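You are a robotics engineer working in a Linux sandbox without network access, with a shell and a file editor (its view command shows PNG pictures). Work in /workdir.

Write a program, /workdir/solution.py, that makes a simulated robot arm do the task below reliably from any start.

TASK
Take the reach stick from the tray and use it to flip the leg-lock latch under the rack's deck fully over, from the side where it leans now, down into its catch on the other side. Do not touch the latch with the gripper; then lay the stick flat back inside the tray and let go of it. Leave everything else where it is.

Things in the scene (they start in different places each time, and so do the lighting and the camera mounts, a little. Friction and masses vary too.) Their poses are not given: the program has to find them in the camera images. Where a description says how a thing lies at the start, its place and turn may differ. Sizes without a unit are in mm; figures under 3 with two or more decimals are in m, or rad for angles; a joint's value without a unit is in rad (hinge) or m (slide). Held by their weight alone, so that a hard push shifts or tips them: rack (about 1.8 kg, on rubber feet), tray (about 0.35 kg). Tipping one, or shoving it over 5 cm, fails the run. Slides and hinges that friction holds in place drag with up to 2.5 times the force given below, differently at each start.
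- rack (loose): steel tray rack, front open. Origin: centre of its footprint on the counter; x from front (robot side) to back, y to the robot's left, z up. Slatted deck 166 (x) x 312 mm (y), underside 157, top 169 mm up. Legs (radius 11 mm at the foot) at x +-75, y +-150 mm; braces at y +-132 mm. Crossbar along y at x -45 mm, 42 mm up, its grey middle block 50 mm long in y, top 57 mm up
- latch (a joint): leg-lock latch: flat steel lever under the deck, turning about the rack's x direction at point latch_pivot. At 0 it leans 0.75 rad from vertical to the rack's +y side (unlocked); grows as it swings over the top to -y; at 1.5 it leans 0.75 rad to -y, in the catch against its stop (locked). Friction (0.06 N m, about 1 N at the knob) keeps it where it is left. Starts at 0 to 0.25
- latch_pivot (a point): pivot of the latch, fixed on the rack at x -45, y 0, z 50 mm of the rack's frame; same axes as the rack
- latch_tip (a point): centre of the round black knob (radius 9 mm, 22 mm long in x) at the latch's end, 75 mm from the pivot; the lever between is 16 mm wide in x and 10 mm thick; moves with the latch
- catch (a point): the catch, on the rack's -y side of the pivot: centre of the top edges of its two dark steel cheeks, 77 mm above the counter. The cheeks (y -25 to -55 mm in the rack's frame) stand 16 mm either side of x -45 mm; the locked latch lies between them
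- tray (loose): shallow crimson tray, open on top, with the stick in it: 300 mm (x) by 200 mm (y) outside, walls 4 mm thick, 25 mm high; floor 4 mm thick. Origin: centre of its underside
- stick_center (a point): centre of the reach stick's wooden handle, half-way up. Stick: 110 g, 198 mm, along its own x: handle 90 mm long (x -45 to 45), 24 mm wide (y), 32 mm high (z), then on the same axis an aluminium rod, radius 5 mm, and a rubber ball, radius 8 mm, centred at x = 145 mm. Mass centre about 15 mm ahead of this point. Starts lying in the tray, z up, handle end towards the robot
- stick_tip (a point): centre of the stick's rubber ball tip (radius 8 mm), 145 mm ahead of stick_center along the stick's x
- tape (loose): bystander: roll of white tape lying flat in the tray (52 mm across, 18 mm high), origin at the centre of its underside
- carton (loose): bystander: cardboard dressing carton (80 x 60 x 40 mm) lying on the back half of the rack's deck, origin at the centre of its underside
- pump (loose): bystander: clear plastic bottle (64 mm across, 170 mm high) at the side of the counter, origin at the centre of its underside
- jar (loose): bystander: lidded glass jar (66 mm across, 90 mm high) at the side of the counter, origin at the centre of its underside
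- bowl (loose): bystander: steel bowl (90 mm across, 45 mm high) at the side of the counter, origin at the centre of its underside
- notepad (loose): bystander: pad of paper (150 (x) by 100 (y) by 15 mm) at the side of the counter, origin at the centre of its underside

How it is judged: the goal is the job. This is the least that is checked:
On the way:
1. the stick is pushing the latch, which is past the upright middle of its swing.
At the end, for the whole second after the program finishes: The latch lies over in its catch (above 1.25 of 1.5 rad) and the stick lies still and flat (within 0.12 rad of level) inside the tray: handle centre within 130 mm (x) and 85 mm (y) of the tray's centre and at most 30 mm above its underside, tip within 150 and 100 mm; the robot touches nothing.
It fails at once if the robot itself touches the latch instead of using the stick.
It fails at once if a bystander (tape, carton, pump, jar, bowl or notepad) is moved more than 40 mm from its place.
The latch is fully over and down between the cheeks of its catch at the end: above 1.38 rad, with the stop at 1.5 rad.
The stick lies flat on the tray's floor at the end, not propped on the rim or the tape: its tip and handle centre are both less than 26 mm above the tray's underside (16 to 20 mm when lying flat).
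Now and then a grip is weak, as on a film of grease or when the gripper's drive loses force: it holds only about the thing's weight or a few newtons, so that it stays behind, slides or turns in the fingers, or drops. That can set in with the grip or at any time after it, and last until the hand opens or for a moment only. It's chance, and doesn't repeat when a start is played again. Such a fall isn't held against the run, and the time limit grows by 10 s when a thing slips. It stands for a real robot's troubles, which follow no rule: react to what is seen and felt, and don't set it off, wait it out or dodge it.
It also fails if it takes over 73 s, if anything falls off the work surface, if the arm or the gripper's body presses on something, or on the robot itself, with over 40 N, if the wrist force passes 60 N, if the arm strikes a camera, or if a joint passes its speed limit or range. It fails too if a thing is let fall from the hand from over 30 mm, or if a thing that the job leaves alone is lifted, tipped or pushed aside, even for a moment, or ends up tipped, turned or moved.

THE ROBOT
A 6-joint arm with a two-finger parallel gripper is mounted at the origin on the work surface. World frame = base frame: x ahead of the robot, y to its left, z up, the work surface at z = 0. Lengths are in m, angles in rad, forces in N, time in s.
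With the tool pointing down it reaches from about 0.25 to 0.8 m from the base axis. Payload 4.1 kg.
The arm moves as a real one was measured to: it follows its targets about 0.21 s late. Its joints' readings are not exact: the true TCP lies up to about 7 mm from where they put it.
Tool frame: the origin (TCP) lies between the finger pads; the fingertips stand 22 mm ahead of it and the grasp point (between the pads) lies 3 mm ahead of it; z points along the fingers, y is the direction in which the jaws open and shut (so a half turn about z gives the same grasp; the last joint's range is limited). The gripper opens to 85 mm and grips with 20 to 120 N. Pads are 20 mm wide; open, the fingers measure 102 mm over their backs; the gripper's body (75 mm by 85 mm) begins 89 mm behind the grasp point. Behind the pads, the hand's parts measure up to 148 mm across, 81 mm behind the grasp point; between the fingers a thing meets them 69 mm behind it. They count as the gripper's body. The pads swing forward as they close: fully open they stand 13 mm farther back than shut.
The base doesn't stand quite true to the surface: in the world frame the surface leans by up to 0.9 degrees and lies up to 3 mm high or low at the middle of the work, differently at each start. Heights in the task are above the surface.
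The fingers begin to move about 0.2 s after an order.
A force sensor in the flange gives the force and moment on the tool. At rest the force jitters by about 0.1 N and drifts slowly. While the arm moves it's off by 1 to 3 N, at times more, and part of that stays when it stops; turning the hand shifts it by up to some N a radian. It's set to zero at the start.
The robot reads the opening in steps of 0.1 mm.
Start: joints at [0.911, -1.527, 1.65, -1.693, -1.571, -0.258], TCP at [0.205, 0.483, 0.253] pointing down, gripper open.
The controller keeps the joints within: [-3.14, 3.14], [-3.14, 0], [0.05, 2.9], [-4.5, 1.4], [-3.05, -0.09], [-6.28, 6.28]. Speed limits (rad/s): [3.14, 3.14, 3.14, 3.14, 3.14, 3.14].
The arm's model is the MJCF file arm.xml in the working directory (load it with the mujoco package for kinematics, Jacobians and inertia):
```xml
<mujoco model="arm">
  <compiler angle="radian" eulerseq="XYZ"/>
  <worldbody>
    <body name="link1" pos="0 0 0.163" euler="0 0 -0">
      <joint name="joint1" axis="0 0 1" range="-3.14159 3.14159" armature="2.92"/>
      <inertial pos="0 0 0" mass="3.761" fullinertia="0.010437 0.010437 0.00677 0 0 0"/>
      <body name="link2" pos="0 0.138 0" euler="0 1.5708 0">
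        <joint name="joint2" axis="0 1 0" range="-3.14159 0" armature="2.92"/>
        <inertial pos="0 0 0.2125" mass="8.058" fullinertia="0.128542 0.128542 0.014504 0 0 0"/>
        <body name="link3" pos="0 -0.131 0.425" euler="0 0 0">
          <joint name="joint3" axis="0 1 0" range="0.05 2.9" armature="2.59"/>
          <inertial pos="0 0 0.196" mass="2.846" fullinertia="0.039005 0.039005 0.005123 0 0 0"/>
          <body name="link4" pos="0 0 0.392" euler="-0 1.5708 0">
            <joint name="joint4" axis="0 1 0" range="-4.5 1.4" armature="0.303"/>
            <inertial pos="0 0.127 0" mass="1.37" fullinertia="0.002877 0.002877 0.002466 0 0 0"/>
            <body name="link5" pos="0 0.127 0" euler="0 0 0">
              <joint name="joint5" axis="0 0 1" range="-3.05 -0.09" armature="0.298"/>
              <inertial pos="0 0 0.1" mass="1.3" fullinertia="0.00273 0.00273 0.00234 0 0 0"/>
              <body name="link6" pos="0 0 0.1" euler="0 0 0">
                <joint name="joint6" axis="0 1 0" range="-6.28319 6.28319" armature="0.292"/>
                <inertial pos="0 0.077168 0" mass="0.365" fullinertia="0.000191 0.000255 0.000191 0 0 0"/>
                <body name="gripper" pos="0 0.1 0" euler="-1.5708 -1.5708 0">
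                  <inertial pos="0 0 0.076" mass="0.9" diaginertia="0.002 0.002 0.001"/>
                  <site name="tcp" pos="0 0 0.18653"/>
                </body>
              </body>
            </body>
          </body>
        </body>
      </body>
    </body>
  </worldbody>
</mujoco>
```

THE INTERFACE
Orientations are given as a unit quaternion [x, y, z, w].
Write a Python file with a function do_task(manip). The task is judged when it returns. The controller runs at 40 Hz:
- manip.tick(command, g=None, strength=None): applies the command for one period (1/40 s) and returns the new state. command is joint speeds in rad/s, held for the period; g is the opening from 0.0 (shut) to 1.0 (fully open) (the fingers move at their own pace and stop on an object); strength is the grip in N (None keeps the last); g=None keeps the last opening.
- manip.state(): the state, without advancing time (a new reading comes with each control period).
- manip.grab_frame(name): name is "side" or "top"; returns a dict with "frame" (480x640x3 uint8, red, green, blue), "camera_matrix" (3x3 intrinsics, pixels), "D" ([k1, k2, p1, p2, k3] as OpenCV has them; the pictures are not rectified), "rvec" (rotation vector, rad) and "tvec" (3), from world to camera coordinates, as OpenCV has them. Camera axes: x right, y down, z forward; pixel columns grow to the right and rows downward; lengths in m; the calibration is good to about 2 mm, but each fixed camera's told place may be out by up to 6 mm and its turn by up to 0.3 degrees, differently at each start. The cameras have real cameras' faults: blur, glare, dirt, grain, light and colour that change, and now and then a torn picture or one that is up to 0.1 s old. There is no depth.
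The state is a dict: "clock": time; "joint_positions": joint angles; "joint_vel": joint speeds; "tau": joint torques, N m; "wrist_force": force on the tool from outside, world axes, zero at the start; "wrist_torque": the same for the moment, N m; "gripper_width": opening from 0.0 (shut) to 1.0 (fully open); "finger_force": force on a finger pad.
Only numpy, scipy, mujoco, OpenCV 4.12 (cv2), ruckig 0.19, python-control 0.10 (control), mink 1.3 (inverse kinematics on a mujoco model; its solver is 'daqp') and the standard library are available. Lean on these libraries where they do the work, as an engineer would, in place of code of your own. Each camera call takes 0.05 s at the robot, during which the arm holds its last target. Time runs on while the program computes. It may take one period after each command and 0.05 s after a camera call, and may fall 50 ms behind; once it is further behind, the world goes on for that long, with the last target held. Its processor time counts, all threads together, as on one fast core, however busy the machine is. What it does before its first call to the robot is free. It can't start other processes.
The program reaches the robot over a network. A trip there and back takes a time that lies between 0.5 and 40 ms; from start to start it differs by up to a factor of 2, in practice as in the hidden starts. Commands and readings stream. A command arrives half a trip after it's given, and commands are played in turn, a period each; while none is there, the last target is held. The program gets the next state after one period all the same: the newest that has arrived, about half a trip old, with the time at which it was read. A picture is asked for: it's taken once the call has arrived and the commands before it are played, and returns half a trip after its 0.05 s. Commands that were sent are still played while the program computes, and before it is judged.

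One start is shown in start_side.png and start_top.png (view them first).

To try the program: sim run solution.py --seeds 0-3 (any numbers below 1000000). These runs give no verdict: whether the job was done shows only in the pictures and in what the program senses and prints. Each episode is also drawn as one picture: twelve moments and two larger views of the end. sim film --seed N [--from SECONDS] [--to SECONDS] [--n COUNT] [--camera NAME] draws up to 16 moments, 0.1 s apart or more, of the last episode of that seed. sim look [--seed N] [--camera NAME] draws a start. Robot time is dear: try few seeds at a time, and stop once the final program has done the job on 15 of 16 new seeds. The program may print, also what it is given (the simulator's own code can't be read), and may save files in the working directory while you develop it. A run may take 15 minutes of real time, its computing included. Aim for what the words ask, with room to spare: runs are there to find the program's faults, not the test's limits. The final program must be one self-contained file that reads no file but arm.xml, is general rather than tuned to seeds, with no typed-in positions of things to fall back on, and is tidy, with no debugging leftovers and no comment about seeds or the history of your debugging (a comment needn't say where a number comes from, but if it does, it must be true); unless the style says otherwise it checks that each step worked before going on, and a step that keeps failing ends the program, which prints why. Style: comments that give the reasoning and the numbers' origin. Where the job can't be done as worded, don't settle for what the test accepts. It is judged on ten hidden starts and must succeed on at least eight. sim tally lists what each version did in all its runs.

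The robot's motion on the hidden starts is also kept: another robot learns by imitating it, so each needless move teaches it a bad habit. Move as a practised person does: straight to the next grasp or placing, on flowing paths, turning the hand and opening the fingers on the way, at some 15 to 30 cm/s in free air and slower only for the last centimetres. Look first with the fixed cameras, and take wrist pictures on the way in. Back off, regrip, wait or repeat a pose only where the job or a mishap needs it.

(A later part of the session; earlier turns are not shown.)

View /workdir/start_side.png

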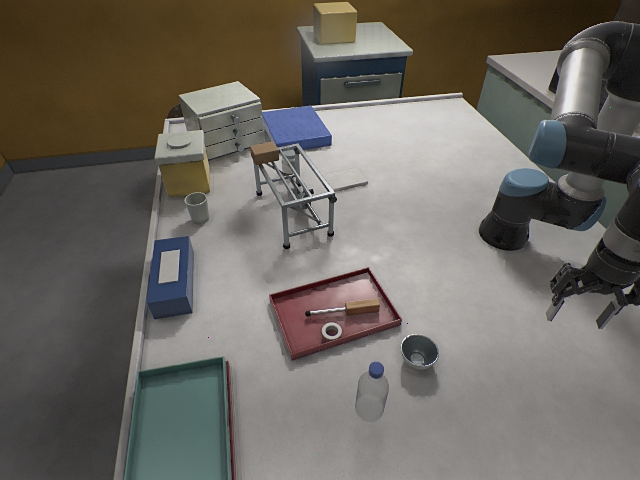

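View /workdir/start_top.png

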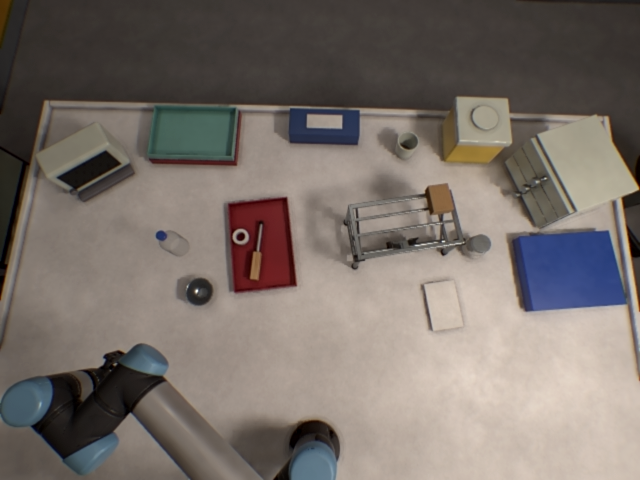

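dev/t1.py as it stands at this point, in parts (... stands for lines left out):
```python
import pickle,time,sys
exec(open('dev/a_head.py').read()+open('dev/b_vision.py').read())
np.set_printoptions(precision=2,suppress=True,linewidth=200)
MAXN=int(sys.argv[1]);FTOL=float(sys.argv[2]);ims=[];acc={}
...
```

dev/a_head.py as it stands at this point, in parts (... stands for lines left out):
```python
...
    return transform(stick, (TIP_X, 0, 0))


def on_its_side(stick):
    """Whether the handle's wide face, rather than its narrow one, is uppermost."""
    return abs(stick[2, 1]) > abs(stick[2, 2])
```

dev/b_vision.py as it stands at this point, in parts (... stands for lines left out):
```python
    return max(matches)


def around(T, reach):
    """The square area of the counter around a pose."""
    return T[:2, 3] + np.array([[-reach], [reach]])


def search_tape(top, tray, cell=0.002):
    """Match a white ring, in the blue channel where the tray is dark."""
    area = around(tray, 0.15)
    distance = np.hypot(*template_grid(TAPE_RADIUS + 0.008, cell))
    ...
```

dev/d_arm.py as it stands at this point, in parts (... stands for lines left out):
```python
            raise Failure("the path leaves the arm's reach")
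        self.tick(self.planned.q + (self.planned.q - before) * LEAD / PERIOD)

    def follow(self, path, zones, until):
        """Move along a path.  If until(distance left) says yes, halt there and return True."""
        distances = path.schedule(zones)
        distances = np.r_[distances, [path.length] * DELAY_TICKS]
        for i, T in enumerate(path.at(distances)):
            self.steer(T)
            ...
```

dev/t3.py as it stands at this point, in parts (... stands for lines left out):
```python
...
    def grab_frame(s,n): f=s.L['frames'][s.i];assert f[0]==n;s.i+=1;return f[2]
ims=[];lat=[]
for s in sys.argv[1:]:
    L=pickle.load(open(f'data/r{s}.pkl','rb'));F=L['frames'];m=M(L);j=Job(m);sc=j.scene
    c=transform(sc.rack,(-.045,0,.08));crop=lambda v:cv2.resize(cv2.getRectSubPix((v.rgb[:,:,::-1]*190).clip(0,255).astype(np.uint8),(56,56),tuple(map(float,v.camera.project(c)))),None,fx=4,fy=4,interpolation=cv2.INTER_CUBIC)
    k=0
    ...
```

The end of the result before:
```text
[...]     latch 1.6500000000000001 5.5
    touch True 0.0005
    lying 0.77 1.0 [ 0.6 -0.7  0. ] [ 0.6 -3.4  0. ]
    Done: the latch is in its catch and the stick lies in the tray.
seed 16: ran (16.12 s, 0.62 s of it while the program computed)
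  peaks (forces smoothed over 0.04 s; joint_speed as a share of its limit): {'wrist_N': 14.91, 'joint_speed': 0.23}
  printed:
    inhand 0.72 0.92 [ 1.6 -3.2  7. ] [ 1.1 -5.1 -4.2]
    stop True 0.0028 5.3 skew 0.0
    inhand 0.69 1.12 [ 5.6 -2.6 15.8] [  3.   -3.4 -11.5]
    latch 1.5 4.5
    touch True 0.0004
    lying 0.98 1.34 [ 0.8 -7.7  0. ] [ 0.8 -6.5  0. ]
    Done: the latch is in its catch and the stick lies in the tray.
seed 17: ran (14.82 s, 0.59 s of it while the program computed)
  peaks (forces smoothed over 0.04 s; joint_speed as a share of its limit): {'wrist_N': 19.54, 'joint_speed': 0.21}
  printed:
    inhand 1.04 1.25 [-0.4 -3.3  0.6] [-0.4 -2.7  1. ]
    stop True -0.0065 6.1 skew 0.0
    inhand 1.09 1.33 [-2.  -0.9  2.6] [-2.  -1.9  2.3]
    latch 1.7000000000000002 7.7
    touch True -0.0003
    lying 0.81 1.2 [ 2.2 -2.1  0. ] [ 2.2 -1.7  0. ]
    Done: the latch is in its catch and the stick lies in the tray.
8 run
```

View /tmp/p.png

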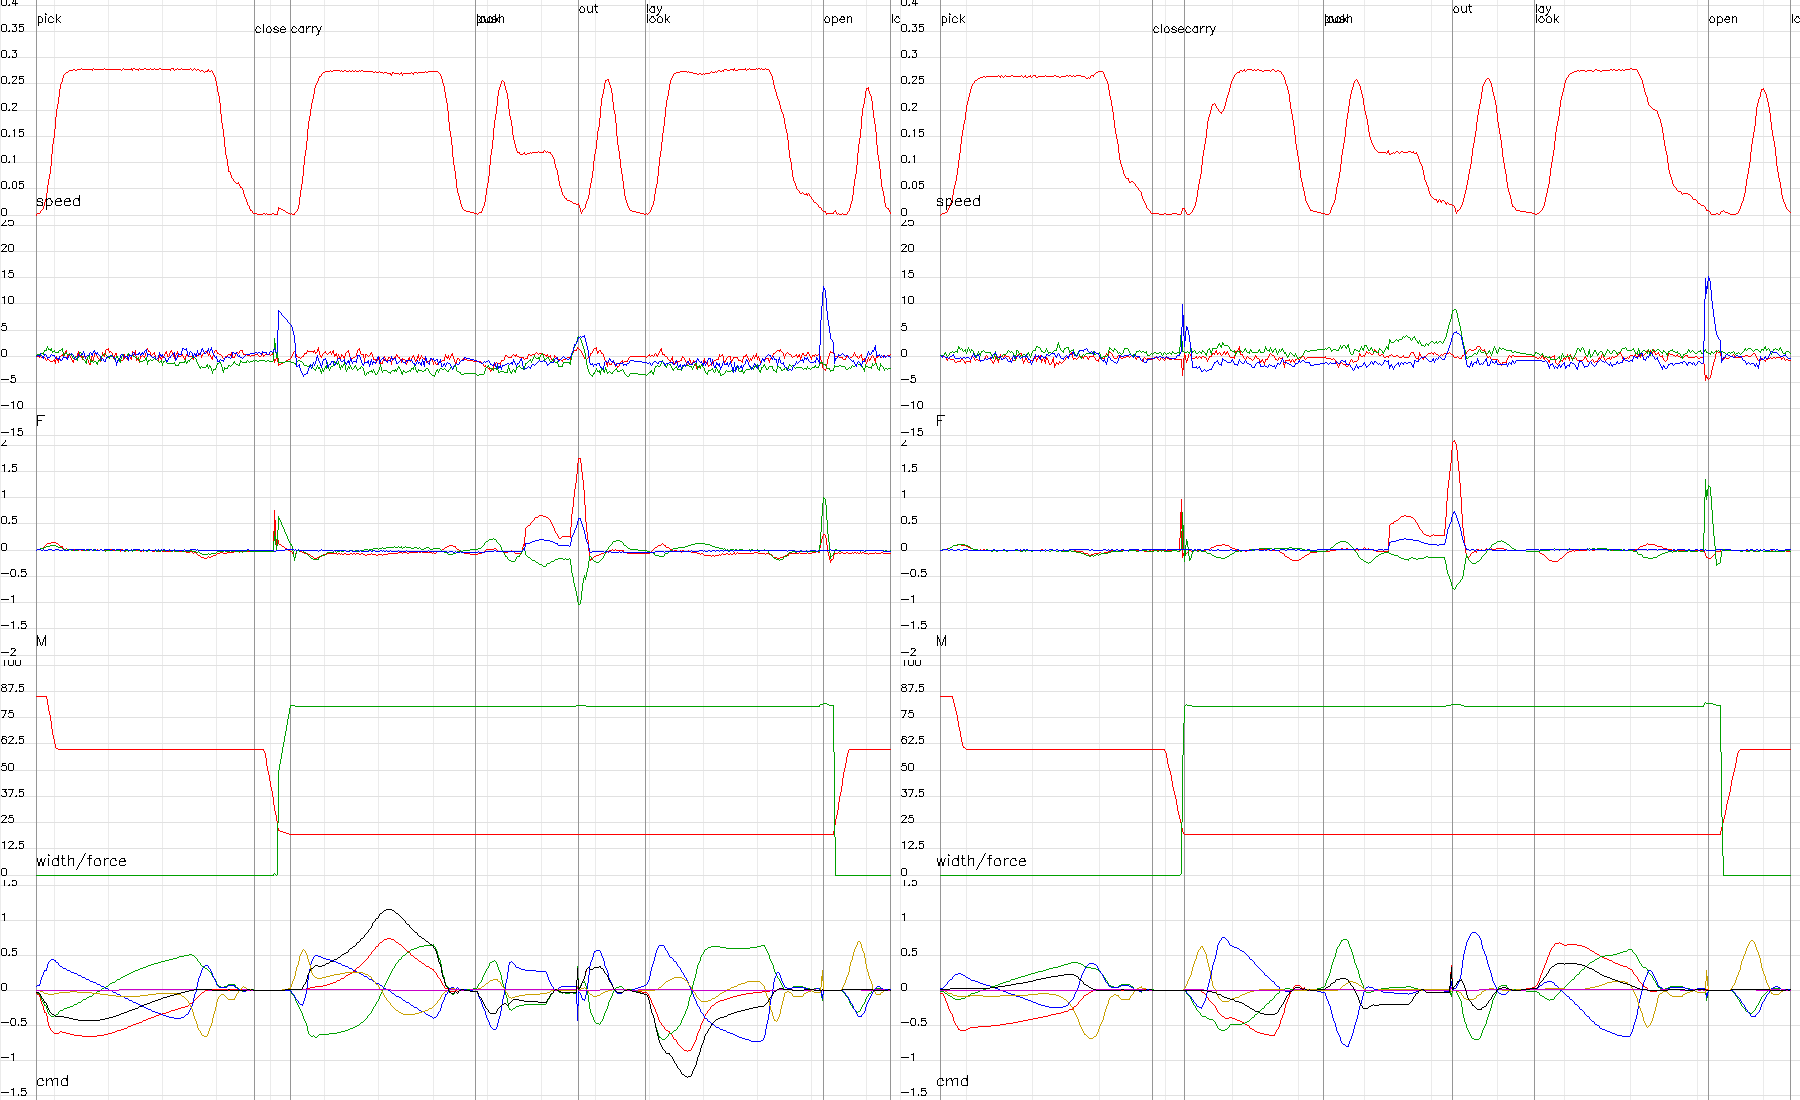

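```bash
cd /workdir; sim tally | tail -5; python dev/t3.py 4 5 7 12 14 15 16 17 >/dev/null; python dev/plot.py 4 17
```

View /tmp/z.png

View /tmp/l.png

View /tmp/p.png

```text
version 3, dev/dyn.py: 1 runs, on seeds 0; peak wrist force 1 N, highest fall 0 mm, largest shift of a thing to be left alone 0 mm
version 4, dev/run.py: 2 runs, on seeds 2-3; peak wrist force 22 N, highest fall 0 mm, largest shift of a thing to be left alone 0 mm
version 5, dev/run.py: 4 runs, on seeds 0-1,7,11; peak wrist force 17 N, highest fall 0 mm, largest shift of a thing to be left alone 0 mm
version 6, dev/run.py: 8 runs, on seeds 4-5,7,12,14-17; peak wrist force 24 N, highest fall 0 mm, largest shift of a thing to be left alone 0 mm
The program as it stands hasn't run.
```

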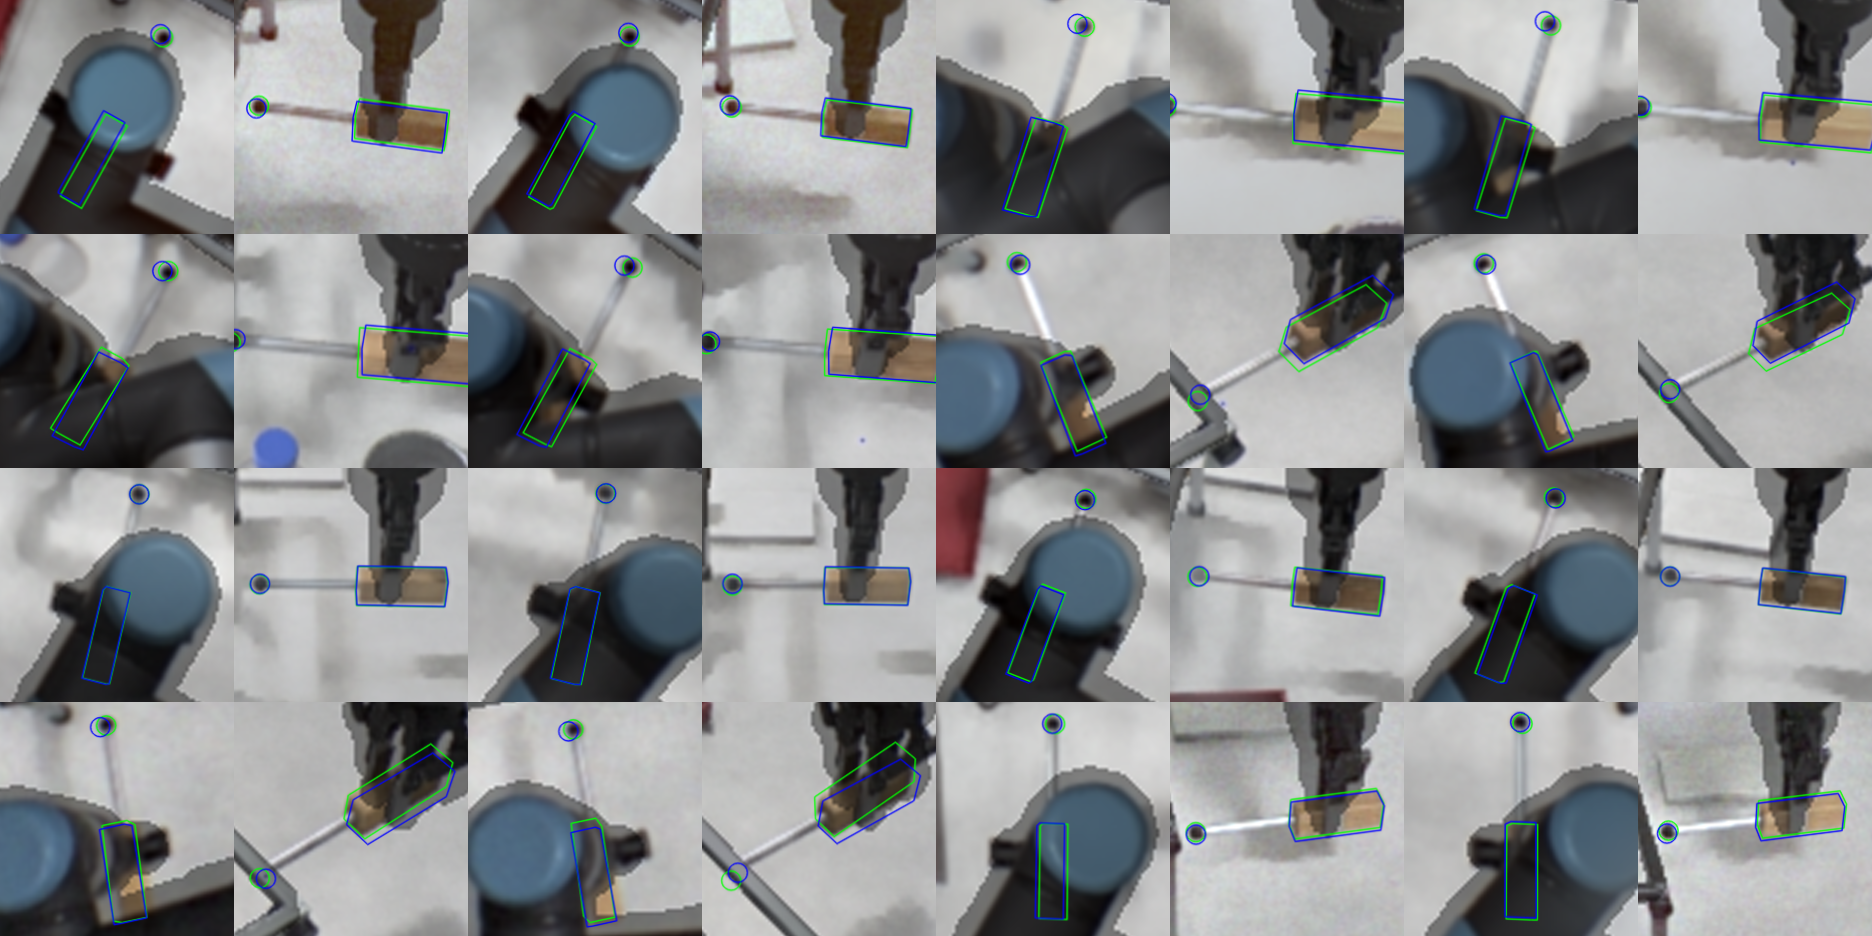

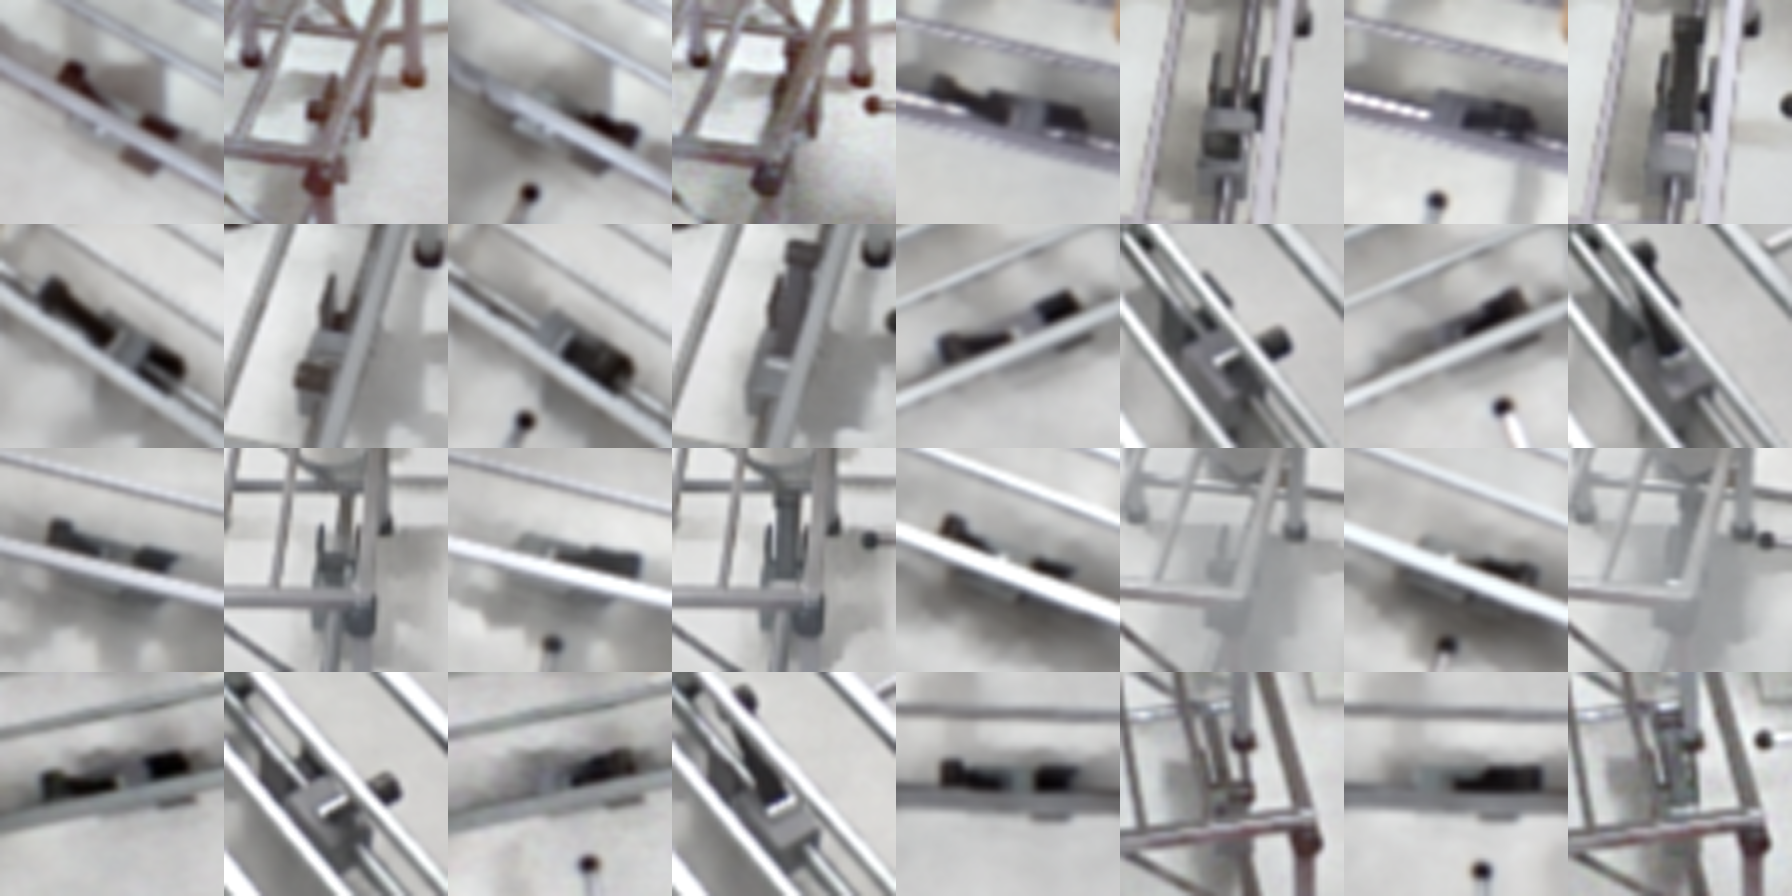

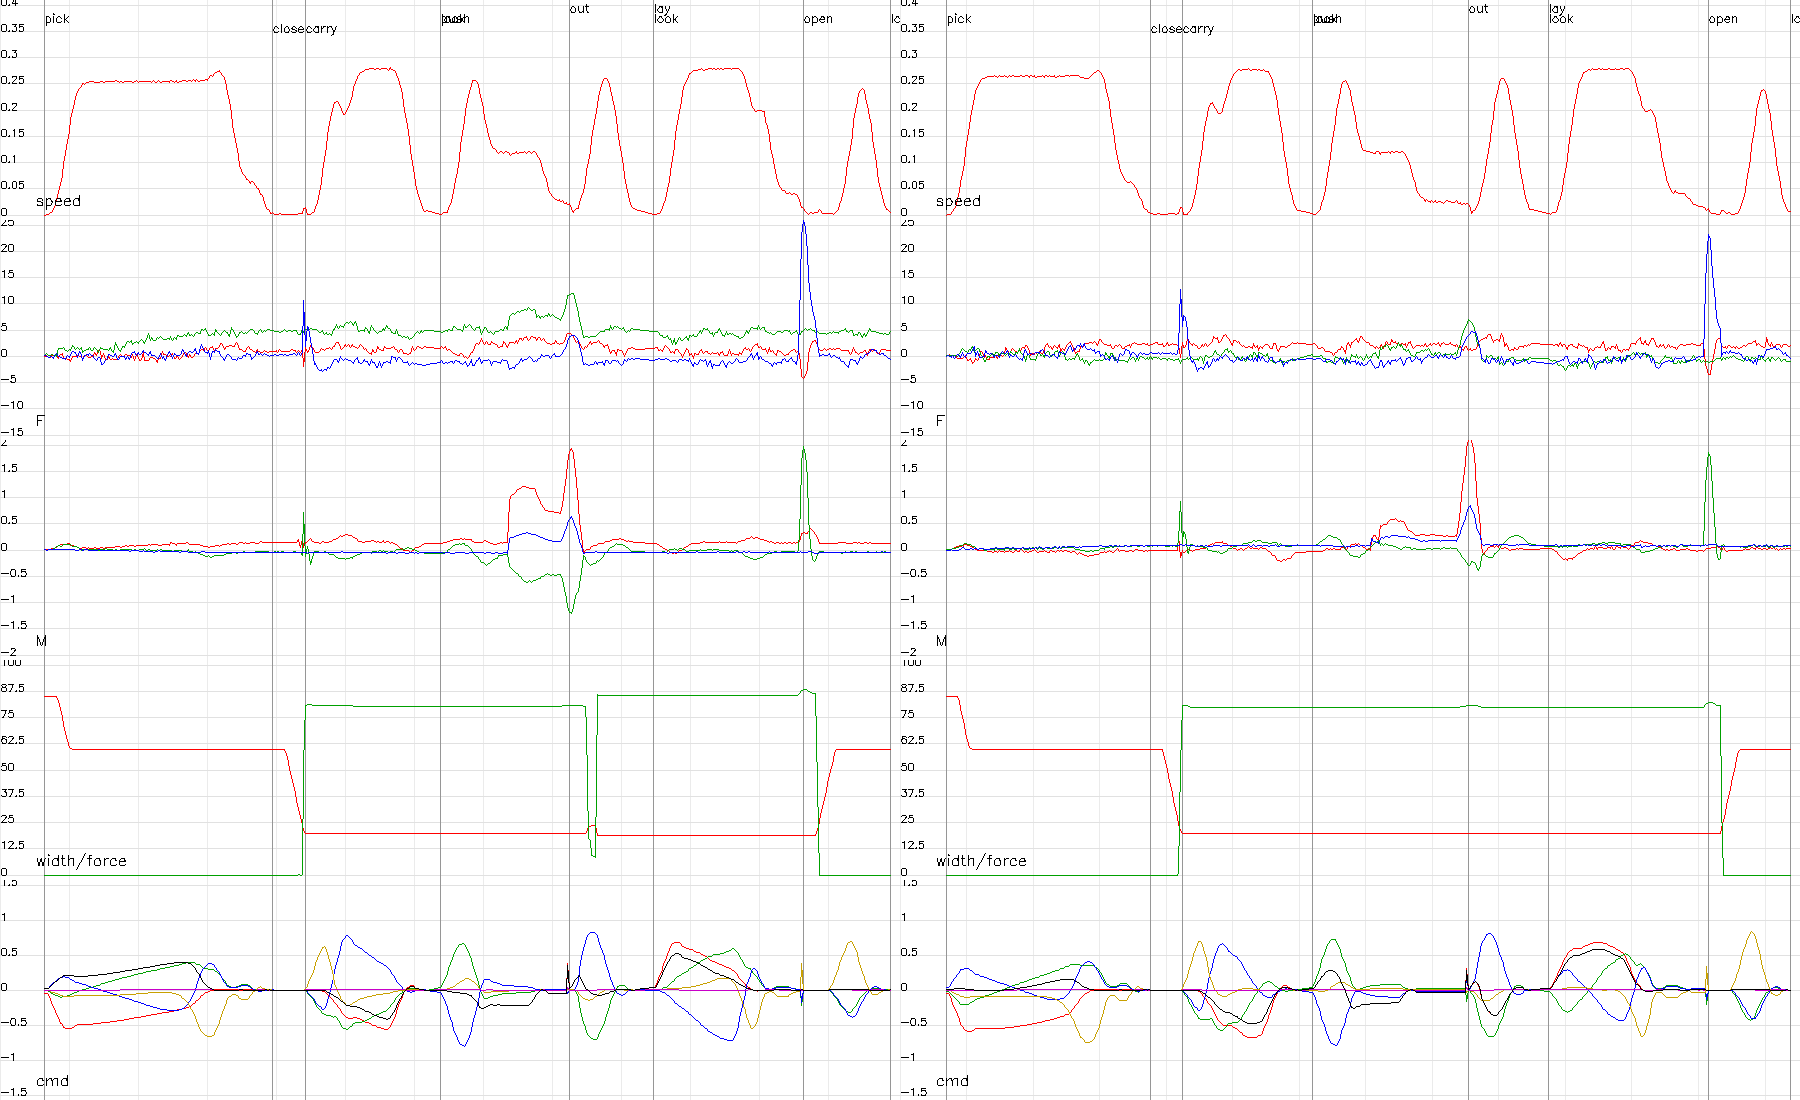

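```bash
cd /workdir; python - <<'E'
h=open('dev/a_head.py').read()
h=h[:h.index('\n\ndef on_its_side')]+'''

def around(T, reach):
    """The square area of the counter around a pose, in the form of WORK_AREA."""
    return T[:2, 3] + np.array([[-reach], [reach]])

'''
open('dev/a_head.py','w').write(h)
s=open('dev/b_vision.py').read()
a=s.index('def around');b=s.index('def search_tape');open('dev/b_vision.py','w').write(s[:a]+s[b:])

s=open('dev/c_scene.py').read()
s=s.replace('        self.dbg = evidence\n','')
s=s.replace('''    """How well each of many poses of the stick explains a view, and how much of it would show.

    Both run from 0 to 1, and a score can be no higher than the share that shows.
    """''','''    """The evidence in a view for each of many poses of the stick, from about -0.5 to 0.5.

    Handle, rod and ball each match from 0 to 1: about 0.75 at the true pose and under 0.3 at a
    false one.  They count by how far they exceed 0.45, so a hidden part is neither for nor against.
    """''')
a=s.index('    return (sum(weight * (score');b=s.index('def varied')
s=s[:a]+'''    return sum(weight * ((match - 0.45) * shows).mean(axis=1) for weight, match, shows in parts)


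class Sighting(NamedTuple):
    """A pose of the stick and the evidence for it, summed over the views."""
    pose: np.ndarray
    score: float

    @property
    def convincing(self):
        return self.score > 0.05


'''+s[b:]
s=s.replace("scores, shows = np.sum([stick_scores(view, places, turns) for view in views], axis=0)","scores = sum(stick_scores(view, places, turns) for view in views)").replace("Sighting(T, scores[i], shows[i])","Sighting(T, scores[i])").replace("stick_scores(view, places, turns)[0]","stick_scores(view, places, turns)")
a=s.index('    spread = (0.006, 0, 0.006');b=s.index('def search_stick')
s=s[:a]+'''    return fit_stick(views, guess, (0.006, 0.006, 0, 0, 0, 0.05))


def fit_held(views, expected):
    """Fit the held stick.  Flat pads let it slide and turn only in their own plane."""
    pads = np.array([MASS_CENTRE_X, 0, 0])
    changes = np.array([(x - pads[0] * (np.cos(pitch) - 1), 0, z + pads[0] * np.sin(pitch), 0, pitch, 0)
                        for pitch in np.arange(-15, 16) * 0.07 for x in np.arange(-5, 6) * 0.009
                        for z in (-0.012, 0, 0.012)])
    costs = 0.1 * np.abs(changes[:, 4]) + 3 * np.linalg.norm(changes[:, :3], axis=1)
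    guess = best_of(views, expected, changes, costs).pose
    return fit_stick(views, guess, (0.005, 0.004, 0.004, 0, 0.05, 0.025))


'''+s[b:]
s=s.replace("0.004 * (trials ** 2)","0.008 * (trials ** 2)")
s=s.replace('''            fits.append(fit_stick(views, T @ pose(roll=roll), (0.006, 0.005, 0.005, 0, 0.07, 0.07)))
''','''            fit = fit_stick(views, T @ pose(roll=roll), (0.007, 0.007, 0.007, 0, 0.08, 0.08))
            fits.append(Sighting(fit.pose @ pose(roll=-roll), fit.score))
''')
s=s.replace('''    """Look for the stick all over an area.  Unless flat, it may lean or lie on its side."""''','''    """Look for the stick all over an area.

    Unless flat, it may lean or lie on its side; the pose has z up whichever face that is.
    """''')
open('dev/c_scene.py','w').write(s)

s=open('dev/d_arm.py').read()
a=s.index('    def follow');b=s.index('    def halt')
s=s[:a]+'''    def follow(self, path, zones, contact, trouble):
        """Move along a path; True if its end was reached.

        If contact(distance left) says yes the arm halts at once; if trouble() does, it brakes gently.
        """
        distances = path.schedule(zones)
        braking = False
        for i in itertools.count():
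            if not braking and trouble():
                braking, steps = True, np.diff(distances[min(i, len(distances) - 1):], append=path.length)
                slowing = np.arange(steps[0], 0, -ACCELERATION * PERIOD ** 2)[:len(steps)]
                distances = np.r_[distances[:i + 1], distances[min(i, len(distances) - 1)]
                                  + np.cumsum(np.minimum(slowing, steps[:len(slowing)]))]
            if i >= len(distances) + DELAY_TICKS:
                return not braking
            now, delayed = distances[np.clip((i, i - DELAY_TICKS), 0, len(distances) - 1)]
            self.steer(path.at([now])[0])
            if contact(path.length - delayed):
                self.halt()
                return False

'''+s[b:]
# a plainer form of the same loop
a=s.index('        distances = path.schedule(zones)\n        braking');b=s.index('    def halt')
s=s[:a]+'''        steps = np.r_[np.diff(path.schedule(zones), prepend=0), np.zeros(DELAY_TICKS)]
        distances, step, braking = [0.0] * DELAY_TICKS, 0.0, False
        for scheduled in steps:
            braking = braking or trouble()
            step = np.clip(step - ACCELERATION * PERIOD ** 2, 0, scheduled) if braking else scheduled
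            distances.append(distances[-1] + step)
            self.steer(path.at(distances[-1:])[0])
            if contact(path.length - distances[-1 - DELAY_TICKS]):
                self.halt()
                return False
            if braking and distances[-1] == distances[-1 - DELAY_TICKS]:
                break
        return not braking

'''+s[b:]
open('dev/d_arm.py','w').write(s)
E
cat > dev/e_task.py <<'E'

# ------------------------------------------------------------------------------------- the job

UP = np.array([0, 0, 1.0])
TRIES, LAST_START = 5, 55.0  # a try takes up to 18 s of the 73 allowed
CLEARANCE = 0.025  # on free paths; the cameras' and the arm's errors may add up to about half of it
BUMP_FORCE = 15.0  # a change of the wrist force within 0.4 s; the sensor's own stays under 5 N

OPENING = 0.062  # leaves 19 mm beside the handle, yet keeps the fingers off the tape and the walls
GRASP_RISE = 0.017  # of the TCP over the stick's axis: the fingertips stay 11 mm off the floor
# With a sound grip the ball was seen up to 12 mm off its place, owing to the counter's lean and
# the errors of arm and cameras.  Up to this much is allowed for; more counts as a slip.
SLIP = 0.018

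# The push, in the rack's frame.  A level sweep takes the latch all the way over if the rod clears
# the cheeks (77 + 5 mm) and meets the locked knob on its flank (up to about 112 mm).
ROD_HEIGHT = 0.097
ENTRY_Y = 0.088  # the unlocked knob reaches out to 60 mm, the brace in to about 127 mm
STOP_Y = ((ROD_RADIUS + LEVER_HALF_THICKNESS) / np.cos(LATCH_LEAN)
          - (ROD_HEIGHT - PIVOT[2]) * np.tan(LATCH_LEAN))  # of the rod against the locked lever
# How far the ball is beyond the latch's plane.  Outside, the deck's edge (at -38 mm) is just too
# far away to hide it from the side camera.
INSIDE, OUTSIDE = 0.037, -0.09
# Friction takes up to about 4 N with the lever upright and under 3 N near the catch.  The rack's
# 18 N of weight on rubber feet hold against both limits.
STOP_FORCE, JAM_FORCE = 4.2, 7.0


class Job:
    """The steps of the task, each with its check."""

    def __init__(self, manip):
        self.manip, self.arm = manip, Arm(manip)
        self.cameras = {}
        self.scene = Scene(self.take_views(3))
        self.scene.hide_in(self.scene.first_views)
        self.grip = None  # the stick's pose in the tool frame while it is held
        self.half_height = HANDLE[2]  # of the handle; less if it was taken lying on its side
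        self.last_rest = None  # where the stick last lay

    def run(self):
        sighting = search_stick(self.scene.first_views, around(self.scene.tray, 0.17), flat=True)
        stick = sighting.pose if sighting.convincing else self.search_everywhere()
        locked = False
        for _ in range(TRIES):
            try:
                self.pick_up(stick)
                locked = locked or self.work_latch()
                self.lay_down()
            except StickLost as reason:
                print(f"{reason}; looking for the stick.")
                self.open_hand()
            stick = self.find_stick()
            if locked and self.lies_in_tray(stick):
                return
            if self.arm.state["clock"] > LAST_START:
                break
        raise Failure("the stick does not come to lie flat in the tray" if locked else "the latch does not lock")

    # Looking

    def take_views(self, frames):
        views = []
        for name in ("top", "side"):
            shots = [self.manip.grab_frame(name) for _ in range(frames)]
            if name not in self.cameras:
                self.cameras[name] = Camera(shots[0])
            views.append(View(self.cameras[name], [shot["frame"] for shot in shots]))
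        return views

    def look(self, frames=1):
        views = self.take_views(frames)
        self.scene.hide_in(views)
        self.arm.hide_in(views)
        return views

    def check_grip(self, views):
        """The held stick's pose as seen, or None if it has slipped; the grip then follows suit."""
        expected = self.arm.hand @ self.grip
        for second_look in (False, True):  # a single picture may be torn or stale
            sighting = fit_held(self.look(3) if second_look else views, expected)
            change = np.linalg.inv(expected) @ sighting.pose
            along, _, up = tip_of(change) - (TIP_X, 0, 0)
            if sighting.convincing and np.hypot(along, up) < SLIP and abs(change[2, 0]) < 0.2:
                return sighting.pose
        if not sighting.convincing:  # hidden or in glare: the fingers and the wrist must do alone
            return expected
        print("The stick has slipped in the fingers.")
        self.grip = self.grip @ pose(change[:3, 3] * (1, 0, 1), 0, -np.arcsin(change[2, 0]))
        return None

    def find_stick(self):
        """The stick's pose: checked where it last lay if the hand is over that place, else searched for."""
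        if np.linalg.norm(self.arm.hand[:2, 3] - self.last_rest[:2, 3]) < 0.06:
            for frames in (1, 3):
                sighting = fit_flat(self.look(frames), self.last_rest)
                if sighting.convincing and np.linalg.norm(tip_of(sighting.pose) - tip_of(self.last_rest)) < 0.015:
                    return sighting.pose
        self.clear_the_view()
        return self.search_everywhere()

    def clear_the_view(self):
        """Draw the hand up, in and to the right: the forearm is on its right, a camera on its left."""
        here = self.arm.goal
        x, y, z = here[:3, 3]
        bearing, radius = np.arctan2(y, x) - 0.35, max(np.hypot(x, y) - 0.1, 0.33)
        aside = pose((radius * np.cos(bearing), radius * np.sin(bearing), 0.24), heading(here), roll=np.pi)
        if not self.move(self.route([here, shifted(here, -max(0.12 - z, 0.02) * here[:3, 2])], [aside])):
            raise Failure("the hand struck something while clearing the cameras' view")

    def search_everywhere(self):
        for _ in range(3):
            sighting = search_stick(self.look(3), WORK_AREA, flat=False)
            if sighting.convincing:
                return sighting.pose
        raise Failure("the stick is not to be seen")

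    def lies_in_tray(self, stick):
        """Both ends inside the walls and as low as on the floor; the rim or the tape would add 15 mm."""
        ends = transform(np.linalg.inv(self.scene.tray) @ stick, [(-HANDLE[0], 0, 0), (TIP_X, 0, 0)])
        return (np.abs(ends[:, :2]) < TRAY_HALF - 0.008).all() and (ends[:, 2] < 0.026).all()

    # Moving

    def body(self):
        """The hand and what it holds, as spheres in the tool frame."""
        if self.grip is None:
            return hand_spheres(self.arm.opening)
        return np.vstack([hand_spheres(self.arm.width), stick_spheres(self.grip)])

    def holding(self, stick):
        """The hand's pose that puts the held stick at a pose."""
        return stick @ np.linalg.inv(self.grip)

    def route(self, leave, arrive):
        """Join two runs of control poses by two more, placed for the tautest path that keeps clear."""
        body, line = self.body(), Path([leave[-1], arrive[0]])
        between = line.at(line.length * np.array([1 / 3, 2 / 3]))
        straight = Path([*leave, *between, *arrive])
        distances = np.linspace(0, straight.length, 50)
        poses, weights = straight.at(distances), straight.weights(distances)[:, len(leave):len(leave) + 2]
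        # A path that begins or ends close to a thing need only come no closer than that.
        wanted = np.minimum(CLEARANCE, self.scene.gaps(poses[[0, -1]], body).min(axis=1) - 0.004)

        def slack(shifts):
            moved = poses.copy()
            moved[:, :3, 3] += weights @ shifts.reshape(2, 3)
            return (self.scene.gaps(moved, body) - wanted[:, None]).min(axis=0)

        def strain(shifts):
            a, b = shifts.reshape(2, 3) * (1, 1, 2)  # going over things costs more than going round
            return a @ a + (a - b) @ (a - b) + b @ b

        if slack(np.zeros(6)).min() >= 0:
            return straight
        for detour in (-0.25 * self.scene.rack[:3, 0], 0.25 * UP):
            shifts = minimize(strain, np.tile(detour, 2), method="SLSQP",
                              constraints={"type": "ineq", "fun": slack},
                              bounds=[(-0.4, 0.4), (-0.4, 0.4), (0, 0.4)] * 2,
                              options={"maxiter": 15, "ftol": 1e-4}).x
            if slack(shifts).min() > -0.008:
                return Path([*leave, *map(shifted, between, shifts.reshape(2, 3)), *arrive])
        raise Failure("there is no clear path")

    def straight_down(self, goal):
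        """A direct path to a pose that the hand is already over, or None if it is not."""
        here, back = self.arm.goal, -goal[:3, 2]
        offset = here[:3, 3] - goal[:3, 3]
        height = offset @ back
        aside = np.linalg.norm(offset - height * back) + 0.1 * np.linalg.norm(here[:3, 0] - goal[:3, 0])
        if height < 0 or aside > 0.008 + 0.25 * height:
            return None
        return Path([here, shifted(goal, 0.6 * height * back), shifted(goal, 0.3 * height * back), goal])

    def move(self, path, zones=(), contact=lambda left: False, needs_firm_grip=False):
        """Follow a path; False if a contact, a bump or a weak grip cut it short."""
        arm, start = self.arm, len(self.arm.wrenches)

        def bumped():
            settled = len(arm.wrenches) - start > 24  # any contact that the move began in is over
            return settled and np.linalg.norm((arm.wrench() - arm.wrench(4, ago=14))[:3]) > BUMP_FORCE

        def lost():
            return self.grip is not None and arm.width < 0.003

        arrived = arm.follow(path, zones, lambda left: contact(left) or bumped(),
                             lambda: lost() or (needs_firm_grip and not arm.firm))
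        if lost():
            raise StickLost("The fingers are empty")
        return arrived

    def touch_below(self, within, force):
        """A test for an upward force, against the sensor's reading a distance before a path's end."""
        zero = self.arm.wrench(4)

        def touched(left):
            nonlocal zero
            if left > within:
                zero = self.arm.wrench(4)
            return (self.arm.wrench() - zero)[2] > force
        return touched

    def rise(self, height=0.09):
        here = self.arm.goal
        self.move(Path([here, shifted(here, -height * here[:3, 2])]))

    # Taking and leaving the stick

    def choose_grasp(self, stick):
        """The hand's pose and opening for a stick.

        The first choice is square to it at its mass centre, where its weight cannot turn it.
        The others are for a stick that has fallen close to something.
        """
        turn = 0 if stick[:3, 0] @ self.arm.goal[:3, 0] > 0 else np.pi
        choices = []
        for rise, opening, tilt, x in itertools.product(
                (GRASP_RISE, GRASP_RISE + 0.007), (OPENING, 0.046), (0, -0.4),
                (MASS_CENTRE_X, 0, 0.03, -0.015, -0.03)):
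            grasp = stick @ pose((x, 0, rise), 0, tilt) @ pose(yaw=turn, roll=np.pi)
            gap = self.scene.gaps([grasp], hand_spheres(opening)).min()
            if gap > 0.006:
                return grasp, opening
            choices.append((gap, grasp, opening))
        gap, grasp, opening = max(choices, key=lambda choice: choice[0])
        if gap < -0.006:
            raise Failure("the stick lies where the fingers cannot get at it")
        return grasp, opening

    def pick_up(self, stick):
        arm, self.last_rest = self.arm, stick
        grasp, arm.opening = self.choose_grasp(stick)
        back = -grasp[:3, 2]
        path = (self.straight_down(grasp)
                or self.route([arm.goal], [shifted(grasp, h * back) for h in (0.15, 0.06, 0)]))
        if not self.move(path, [(0.02, 0.05)], self.touch_below(0.05, 6.0)):
            if np.linalg.norm(arm.hand[:3, 3] - grasp[:3, 3]) > 0.008:
                self.rise()
                raise StickLost("The fingers met something on their way down")
            self.rise(0.006)  # so near the end it was the floor, which the closing pads must clear

        arm.opening = 0.0
        if not arm.wait(lambda: arm.firm, 0.9) or not 0.014 < arm.width < 0.036:
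            self.open_hand()
            self.rise()
            raise StickLost("The fingers have no firm hold of the handle")
        # The pads give by about 4 mm, so the handle reads 20 mm wide, or 28 mm on its side.
        self.half_height = HANDLE[2] if arm.width < 0.026 else HANDLE[1]
        self.grip = np.linalg.inv(arm.goal) @ stick

    def way_out(self):
        """Control poses that lift the stick to the rod's height, backing out first if under the rack."""
        here, spheres = self.arm.goal, stick_spheres(self.grip)
        stick = here @ self.grip
        if self.scene.gaps([here], spheres)[0, 0] > 0:
            rises = [z - stick[2, 3] for z in (0.05, ROD_HEIGHT) if z > stick[2, 3] + 0.01]
            return [here] + [shifted(here, rise * UP) for rise in rises]
        back = -unit(stick[:3, 0] * (1, 1, 0))
        outs = [shifted(here, 0.015 * UP + distance * back) for distance in np.arange(0.02, 0.2, 0.01)]
        clear = self.scene.gaps(outs, spheres)[0] > CLEARANCE
        out = outs[clear.argmax() if clear.any() else -1]
        rise = max(ROD_HEIGHT - stick[2, 3] - 0.015, 0)
        return [here, shifted(here, 0.012 * UP + 0.005 * back), out, shifted(out, rise * UP + 0.01 * back)]

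    def open_hand(self):
        self.grip, self.arm.opening = None, max(self.arm.opening, OPENING)
        if not self.arm.wait(lambda: self.arm.width > 2 * HANDLE[2] + 0.008, 1.5):
            raise Failure("the fingers do not open")

    def place_in_tray(self):
        """Where to lay the stick: lengthwise, midway between the tape and the opposite wall."""
        tray = self.scene.tray
        tape_y = transform(np.linalg.inv(tray), self.scene.tape[:3, 3])[1]
        y = (tape_y - np.copysign(TAPE_RADIUS + TRAY_HALF[1], tape_y)) / 2
        return tray @ pose(((HANDLE[0] - TIP_X - BALL_RADIUS) / 2, y, TRAY_FLOOR + self.half_height))

    def hand_at_rest(self, place):
        """The hand's pose for that.  It leans 0.8 rad at most, or its body would reach the rim."""
        rest = self.holding(place)
        excess = np.arccos(np.clip(-rest[2, 2], -1, 1)) - 0.8
        if excess > 0:
            rest[:3, :3] = Rotation.from_rotvec(excess * unit(np.cross(UP, rest[:3, 2]))).as_matrix() @ rest[:3, :3]
            spheres = stick_spheres(rest @ self.grip)
            rest[2, 3] += TRAY_FLOOR - (spheres[:, 2] - spheres[:, 3]).min()
        return rest

    def lay_down(self):
        below = -0.006 * UP  # the path ends this far under the expected floor, which the wrist feels
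        for _ in range(3):
            # A stick that has hardly left its place in the tray goes straight back there.
            place = self.last_rest
            path = self.lies_in_tray(place) and self.straight_down(shifted(self.hand_at_rest(place), below))
            if not path:
                place = self.place_in_tray()
                path = self.route(self.way_out(), [shifted(self.hand_at_rest(place), offset)
                                                   for offset in (0.085 * UP, 0.035 * UP, below)])
            # Slow enough for a stick that has slid 15 mm unseen, and slower where the floor is due.
            self.move(path, [(0.024, 0.03), (0.009, 0.015)], self.touch_below(0.026, 3.0))
            if np.linalg.norm(self.arm.hand[:3, 3] - self.hand_at_rest(place)[:3, 3]) < 0.022:
                self.last_rest = place
                self.open_hand()
                self.rise()
                return
            print("The stick met something on its way to the tray.")
            self.rise(0.04)
            self.check_grip(self.look())
        raise Failure("the stick cannot be brought down onto the tray's floor")

    # The latch

    def at_rack(self, depth, y, skew):
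        """The hand's pose with the stick's line crossing the latch's plane at y, its ball depth beyond."""
        depth -= 0.02 * skew  # aslant, the rod meets the lever's front edge and a finger nears the deck
        crossing = self.scene.rack @ pose((PIVOT[0], y, ROD_HEIGHT), skew)
        return self.holding(crossing @ pose((depth - TIP_X, 0, 0)))

    def choose_skew(self):
        """Go in square to the rack, or aslant if the pump stands in the way."""
        def room(skew):
            poses = [self.at_rack(depth, ENTRY_Y, skew) for depth in (OUTSIDE, 0, INSIDE)]
            return min(self.scene.gaps(poses, self.body())[1:].min(), CLEARANCE)

        skew = max((0.0, 0.15, 0.3, 0.5), key=room)
        if room(skew) < 0:
            raise Failure("the way into the rack is blocked")
        return skew

    def work_latch(self):
        """Carry the stick to the rack and push the latch over; False if that needs a fresh grip."""
        skew = self.choose_skew()
        for _ in range(2):
            path = self.route(self.way_out(), [self.at_rack(OUTSIDE, ENTRY_Y, skew)])
            arrived = self.move(path, needs_firm_grip=True)
            seen = self.check_grip(self.look())
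            if seen is None or not self.arm.firm:
                break
            if not arrived:
                continue
            felt_stop = self.push(skew, seen)
            views = self.look()
            slipped = self.check_grip(views) is None
            if felt_stop and (self.scene.latch_is_over(views) or self.scene.latch_is_over(self.look(3))):
                return True
            print("The latch was not both felt at its stop and seen in its catch.")
            if slipped or not self.arm.firm:
                break
        print("Laying the stick down to take it afresh.")
        return False

    def push(self, skew, seen):
        """Slide the rod in, sweep the latch over and draw back out; True if the stop was felt."""
        arm, to_rack = self.arm, np.linalg.inv(self.scene.rack)
        # Aim by where the cameras saw the part of the rod that will push.
        on_rod = (TIP_X - INSIDE, 0, 0)
        aim = np.clip(transform(arm.hand @ self.grip, on_rod) - transform(seen, on_rod), -0.012, 0.012)

        def through(*points):
            return Path([arm.goal] + [shifted(self.at_rack(depth, y, skew), aim) for depth, y in points])

        # The moment about the hand's axis measures the push far more steadily than the force does.
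        zero, hand = arm.wrench(4), self.at_rack(INSIDE, 0, skew)
        lever = np.linalg.norm(transform(to_rack, hand[:3, 3])[:2] - PIVOT[:2])

        def force(ago=0):
            return (zero - arm.wrench(ago=ago))[3:] @ hand[:3, 2] / lever

        # The stop is crept up on from 12 mm before its place to 28 mm beyond.  Friction eases
        # towards the catch, so a force that rises there is the stop.
        end, creep = STOP_Y - 0.028, 0.04

        def at_stop(left):
            return force() > JAM_FORCE or (left < creep + 0.005 and force() > max(STOP_FORCE, force(10) + 1.5))

        sweep = through((-0.02, ENTRY_Y), *((INSIDE, y) for y in (ENTRY_Y, 0.05, 0.01, end)))
        self.move(sweep, [(ENTRY_Y - end - 0.015, 0.12), (creep, 0.025)], at_stop, needs_firm_grip=True)
        stick = to_rack @ shifted(arm.hand, -aim) @ self.grip
        y = stick[1, 3] + (PIVOT[0] - stick[0, 3]) * np.tan(skew)
        felt_stop = force() > STOP_FORCE and y < STOP_Y + 0.018

        # Ease off the lever sideways first, so that the ball does not drag on it.
        depth = (tip_of(stick)[0] - PIVOT[0]) / np.cos(skew) + 0.02 * skew
        if not self.move(through(*((d, min(y + 0.02, ENTRY_Y)) for d in np.linspace(depth, OUTSIDE, 3)))):
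            raise Failure("the stick is caught in the rack")
        return felt_stop


def do_task(manip):
    try:
        Job(manip).run()
        print("Done: the latch is in its catch and the stick lies in the tray.")
    except Failure as reason:
        print(f"Giving up: {reason}.")
E
python - <<'E'
s=open('/workdir/dev/c_scene.py').read()
s=s.replace('''    def latch_angle(self, views):
        """The latch's angle, to about 0.15 rad, from where its dark shape has newly appeared.

        Returns None if it has appeared nowhere, or if the views do not show the catch.
        """''','''    def latch_is_over(self, views):
        """Whether the latch's dark shape has newly appeared on the side of the catch.

        Its angle shows only to about 0.2 rad; the last bit is for the wrist to feel.
        """''').replace("return angles[evidence.argmax()] if evidence.max() > 0.5 else None","return evidence.max() > 0.5 and angles[evidence.argmax()] > 1.25")
open('/workdir/dev/c_scene.py','w').write(s)
E
cat dev/a_head.py dev/b_vision.py dev/c_scene.py dev/d_arm.py dev/e_task.py > solution.py
cat > dev/t3.py <<'E'
import pickle,time,sys
exec(open('solution.py').read().replace("        return evidence.max() > 0.5 and","        self.dbg=round(angles[evidence.argmax()],2),round(evidence.max(),1)\n        return evidence.max() > 0.5 and")+open('dev/draw.py').read())
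np.set_printoptions(precision=1,suppress=True,linewidth=200)
class M:
    def __init__(s,L): s.L=L;s.i=0
    def state(s): return s.L['ticks'][0]
    def grab_frame(s,n): f=s.L['frames'][s.i];assert f[0]==n;s.i+=1;return f[2]
ims=[]
for s in sys.argv[1:]:
    L=pickle.load(open(f'data/r{s}.pkl','rb'));F=L['frames'];m=M(L);j=Job(m);sc=j.scene
    S0=search_stick(sc.first_views,around(sc.tray,.17),True);print(s,'first %.2f'%S0.score)
    for name,ti,fi,grip in L['marks']:
        if not name.startswith('look'):continue
        m.i=fi;j.arm.state=L['ticks'][ti-1];V=j.look(3 if F[fi+1][0]=='top' else 1);j.grip=grip
        if grip is None or name=='look3':
            g=j.place_in_tray();S=fit_flat(V,g);print('   lying %.2f'%S.score,(tip_of(S.pose)-tip_of(g))*1e3);continue
        g=j.arm.hand@grip;S=fit_held(V,g);ch=np.linalg.inv(g)@S.pose
        print('   held %.2f'%S.score,ch[:3,3]*1e3,(tip_of(ch)-(TIP_X,0,0))*1e3,'latch',sc.latch_is_over(V),*sc.dbg,' empty tray %.2f'%fit_flat(V,S0.pose).score)
        ims+=[draw(v,S.pose,(78,78),extra=[(g,(255,0,0))]) for v in V]
grid(ims,8,'/tmp/z.png')
E
python dev/t3.py 0 1 2 3 4 5 7 11 12 14 15 16 17
```

```text
0 first 0.46
   held 0.32 [ 1.4 -2.4  5.9] [ 1.2 -4.  -0.3] latch False 0.25 -7.1  empty tray -0.86
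   held 0.43 [ 0.5 -4.7  1.1] [ 0.5 -2.9  2.5] latch True 1.5 7.7  empty tray -0.86
   lying 0.44 [ 0.3 -3.7  0. ]
1 first 0.46
   held 0.34 [3.3 3.6 3. ] [ 3.1  4.9 -4.8] latch False 0.15 -8.7  empty tray -0.56
   held 0.34 [2.  6.1 3.8] [ 1.9  5.4 -1.1] latch True 1.45 10.9  empty tray -0.54
   lying 0.36 [-1.5  3.7  0. ]
2 first 0.81
   held 0.49 [-0.9  0.6 -1.7] [-0.9  2.6 -2.5] latch False 0.15 -6.2  empty tray -0.85
   held 0.43 [-1.   1.2 -1.3] [-1.   3.2 -1.5] latch True 1.55 9.7  empty tray -0.86
   lying 0.62 [1.  6.5 0. ]
3 first 0.68
   held 0.28 [-3.6  1.7 -0.4] [-3.7 -2.  -3.8] latch False 0.15 -5.4  empty tray -0.70
   held 0.35 [-2.9  1.1 -0.5] [-2.9 -0.9 -2.4] latch True 1.5 14.2  empty tray -0.70
   lying 0.39 [-1.3 -0.6  0. ]
4 first 0.64
   held 0.55 [-2.  -3.2  0.9] [-2.  -3.4  1.1] latch False 0.2 -2.8  empty tray -0.82
   held 0.53 [-1.7 -1.8 -2.9] [-1.7 -2.1 -4.5] latch True 1.6 10.7  empty tray -0.83
   lying 0.47 [-0.  -3.7  0. ]
5 first 0.59
   held 0.53 [ 0.4 -1.4 -5.3] [  0.2  -4.5 -12.5] latch False 0.05 -8.7  empty tray -0.65
   held 0.58 [-1.2 -1.3 -4.5] [-1.3 -5.3 -8.3] latch True 1.5 15.8  empty tray -0.65
   lying 0.41 [-3.7 -3.   0. ]
7 first 0.52
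   held 0.41 [ 3.7  1.2 -0.9] [ 3.5 -2.2 -8.1] latch False 0.0 -9.8  empty tray -0.64
   held 0.50 [ 3.1 -2.8 -5.1] [  3.   -5.7 -10.9] latch True 1.55 23.6  empty tray -0.64
   lying 0.34 [ 2.1 -4.5  0. ]
11 first 0.51
   held 0.12 [ 1.9 -1.7  0.5] [ 1.9 -1.8 -1.7] latch False 0.05 -1.2  empty tray -0.86
   held 0.35 [ 2.  -0.   1.4] [2.  0.5 2.5] latch True 1.65 3.9  empty tray -0.88
   lying 0.23 [ 0.4 -6.2  0. ]
12 first 0.52
   held 0.28 [ 2.1  1.3 -4. ] [ 2.1  3.  -1. ] latch False 0.2 -11.7  empty tray -0.79
   held 0.27 [1.6 0.3 4.1] [ 1.2  2.9 -6. ] latch True 1.5 14.9  empty tray -0.78
   lying 0.28 [ 0.3 -2.   0. ]
14 first 0.41
   held 0.38 [ 0.4 -0.7 -0.2] [ 0.4 -0.4 -1.3] latch False 0.1 -2.1  empty tray -0.87
   held 0.41 [ 0.1 -0.4 -0.4] [ 0.   0.  -2.4] latch True 1.6 8.1  empty tray -0.87
   lying 0.16 [-2.5  0.6  0. ]
15 first 0.61
   held 0.28 [ 1.  -2.2 -0.9] [ 1.  -2.2 -2.2] latch False 0.0 -4.0  empty tray -0.86
   held 0.26 [ 0.1 -0.2 -0. ] [ 0.1 -0.7 -0.3] latch True 1.65 5.5  empty tray -0.86
   lying 0.32 [ 0.1 -3.3  0. ]
16 first 0.60
   held 0.32 [ 0.9 -3.5 10.8] [-0.1 -4.4 -5.3] latch False 0.2 -11.9  empty tray -0.85
   held 0.25 [ 0.5  0.3 12.9] [-0.4 -4.5 -2.3] latch True 1.5 4.5  empty tray -0.85
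   lying 0.37 [ 2.7 -6.4  0. ]
17 first 0.60
   held 0.48 [-0.2 -2.9  1. ] [-0.2 -2.7  1.3] latch False 0.1 -4.0  empty tray -0.79
   held 0.49 [-2.1 -1.4  2. ] [-2.1 -1.8  2.3] latch True 1.7 7.7  empty tray -0.80
   lying 0.29 [ 1.  -2.8  0. ]
```

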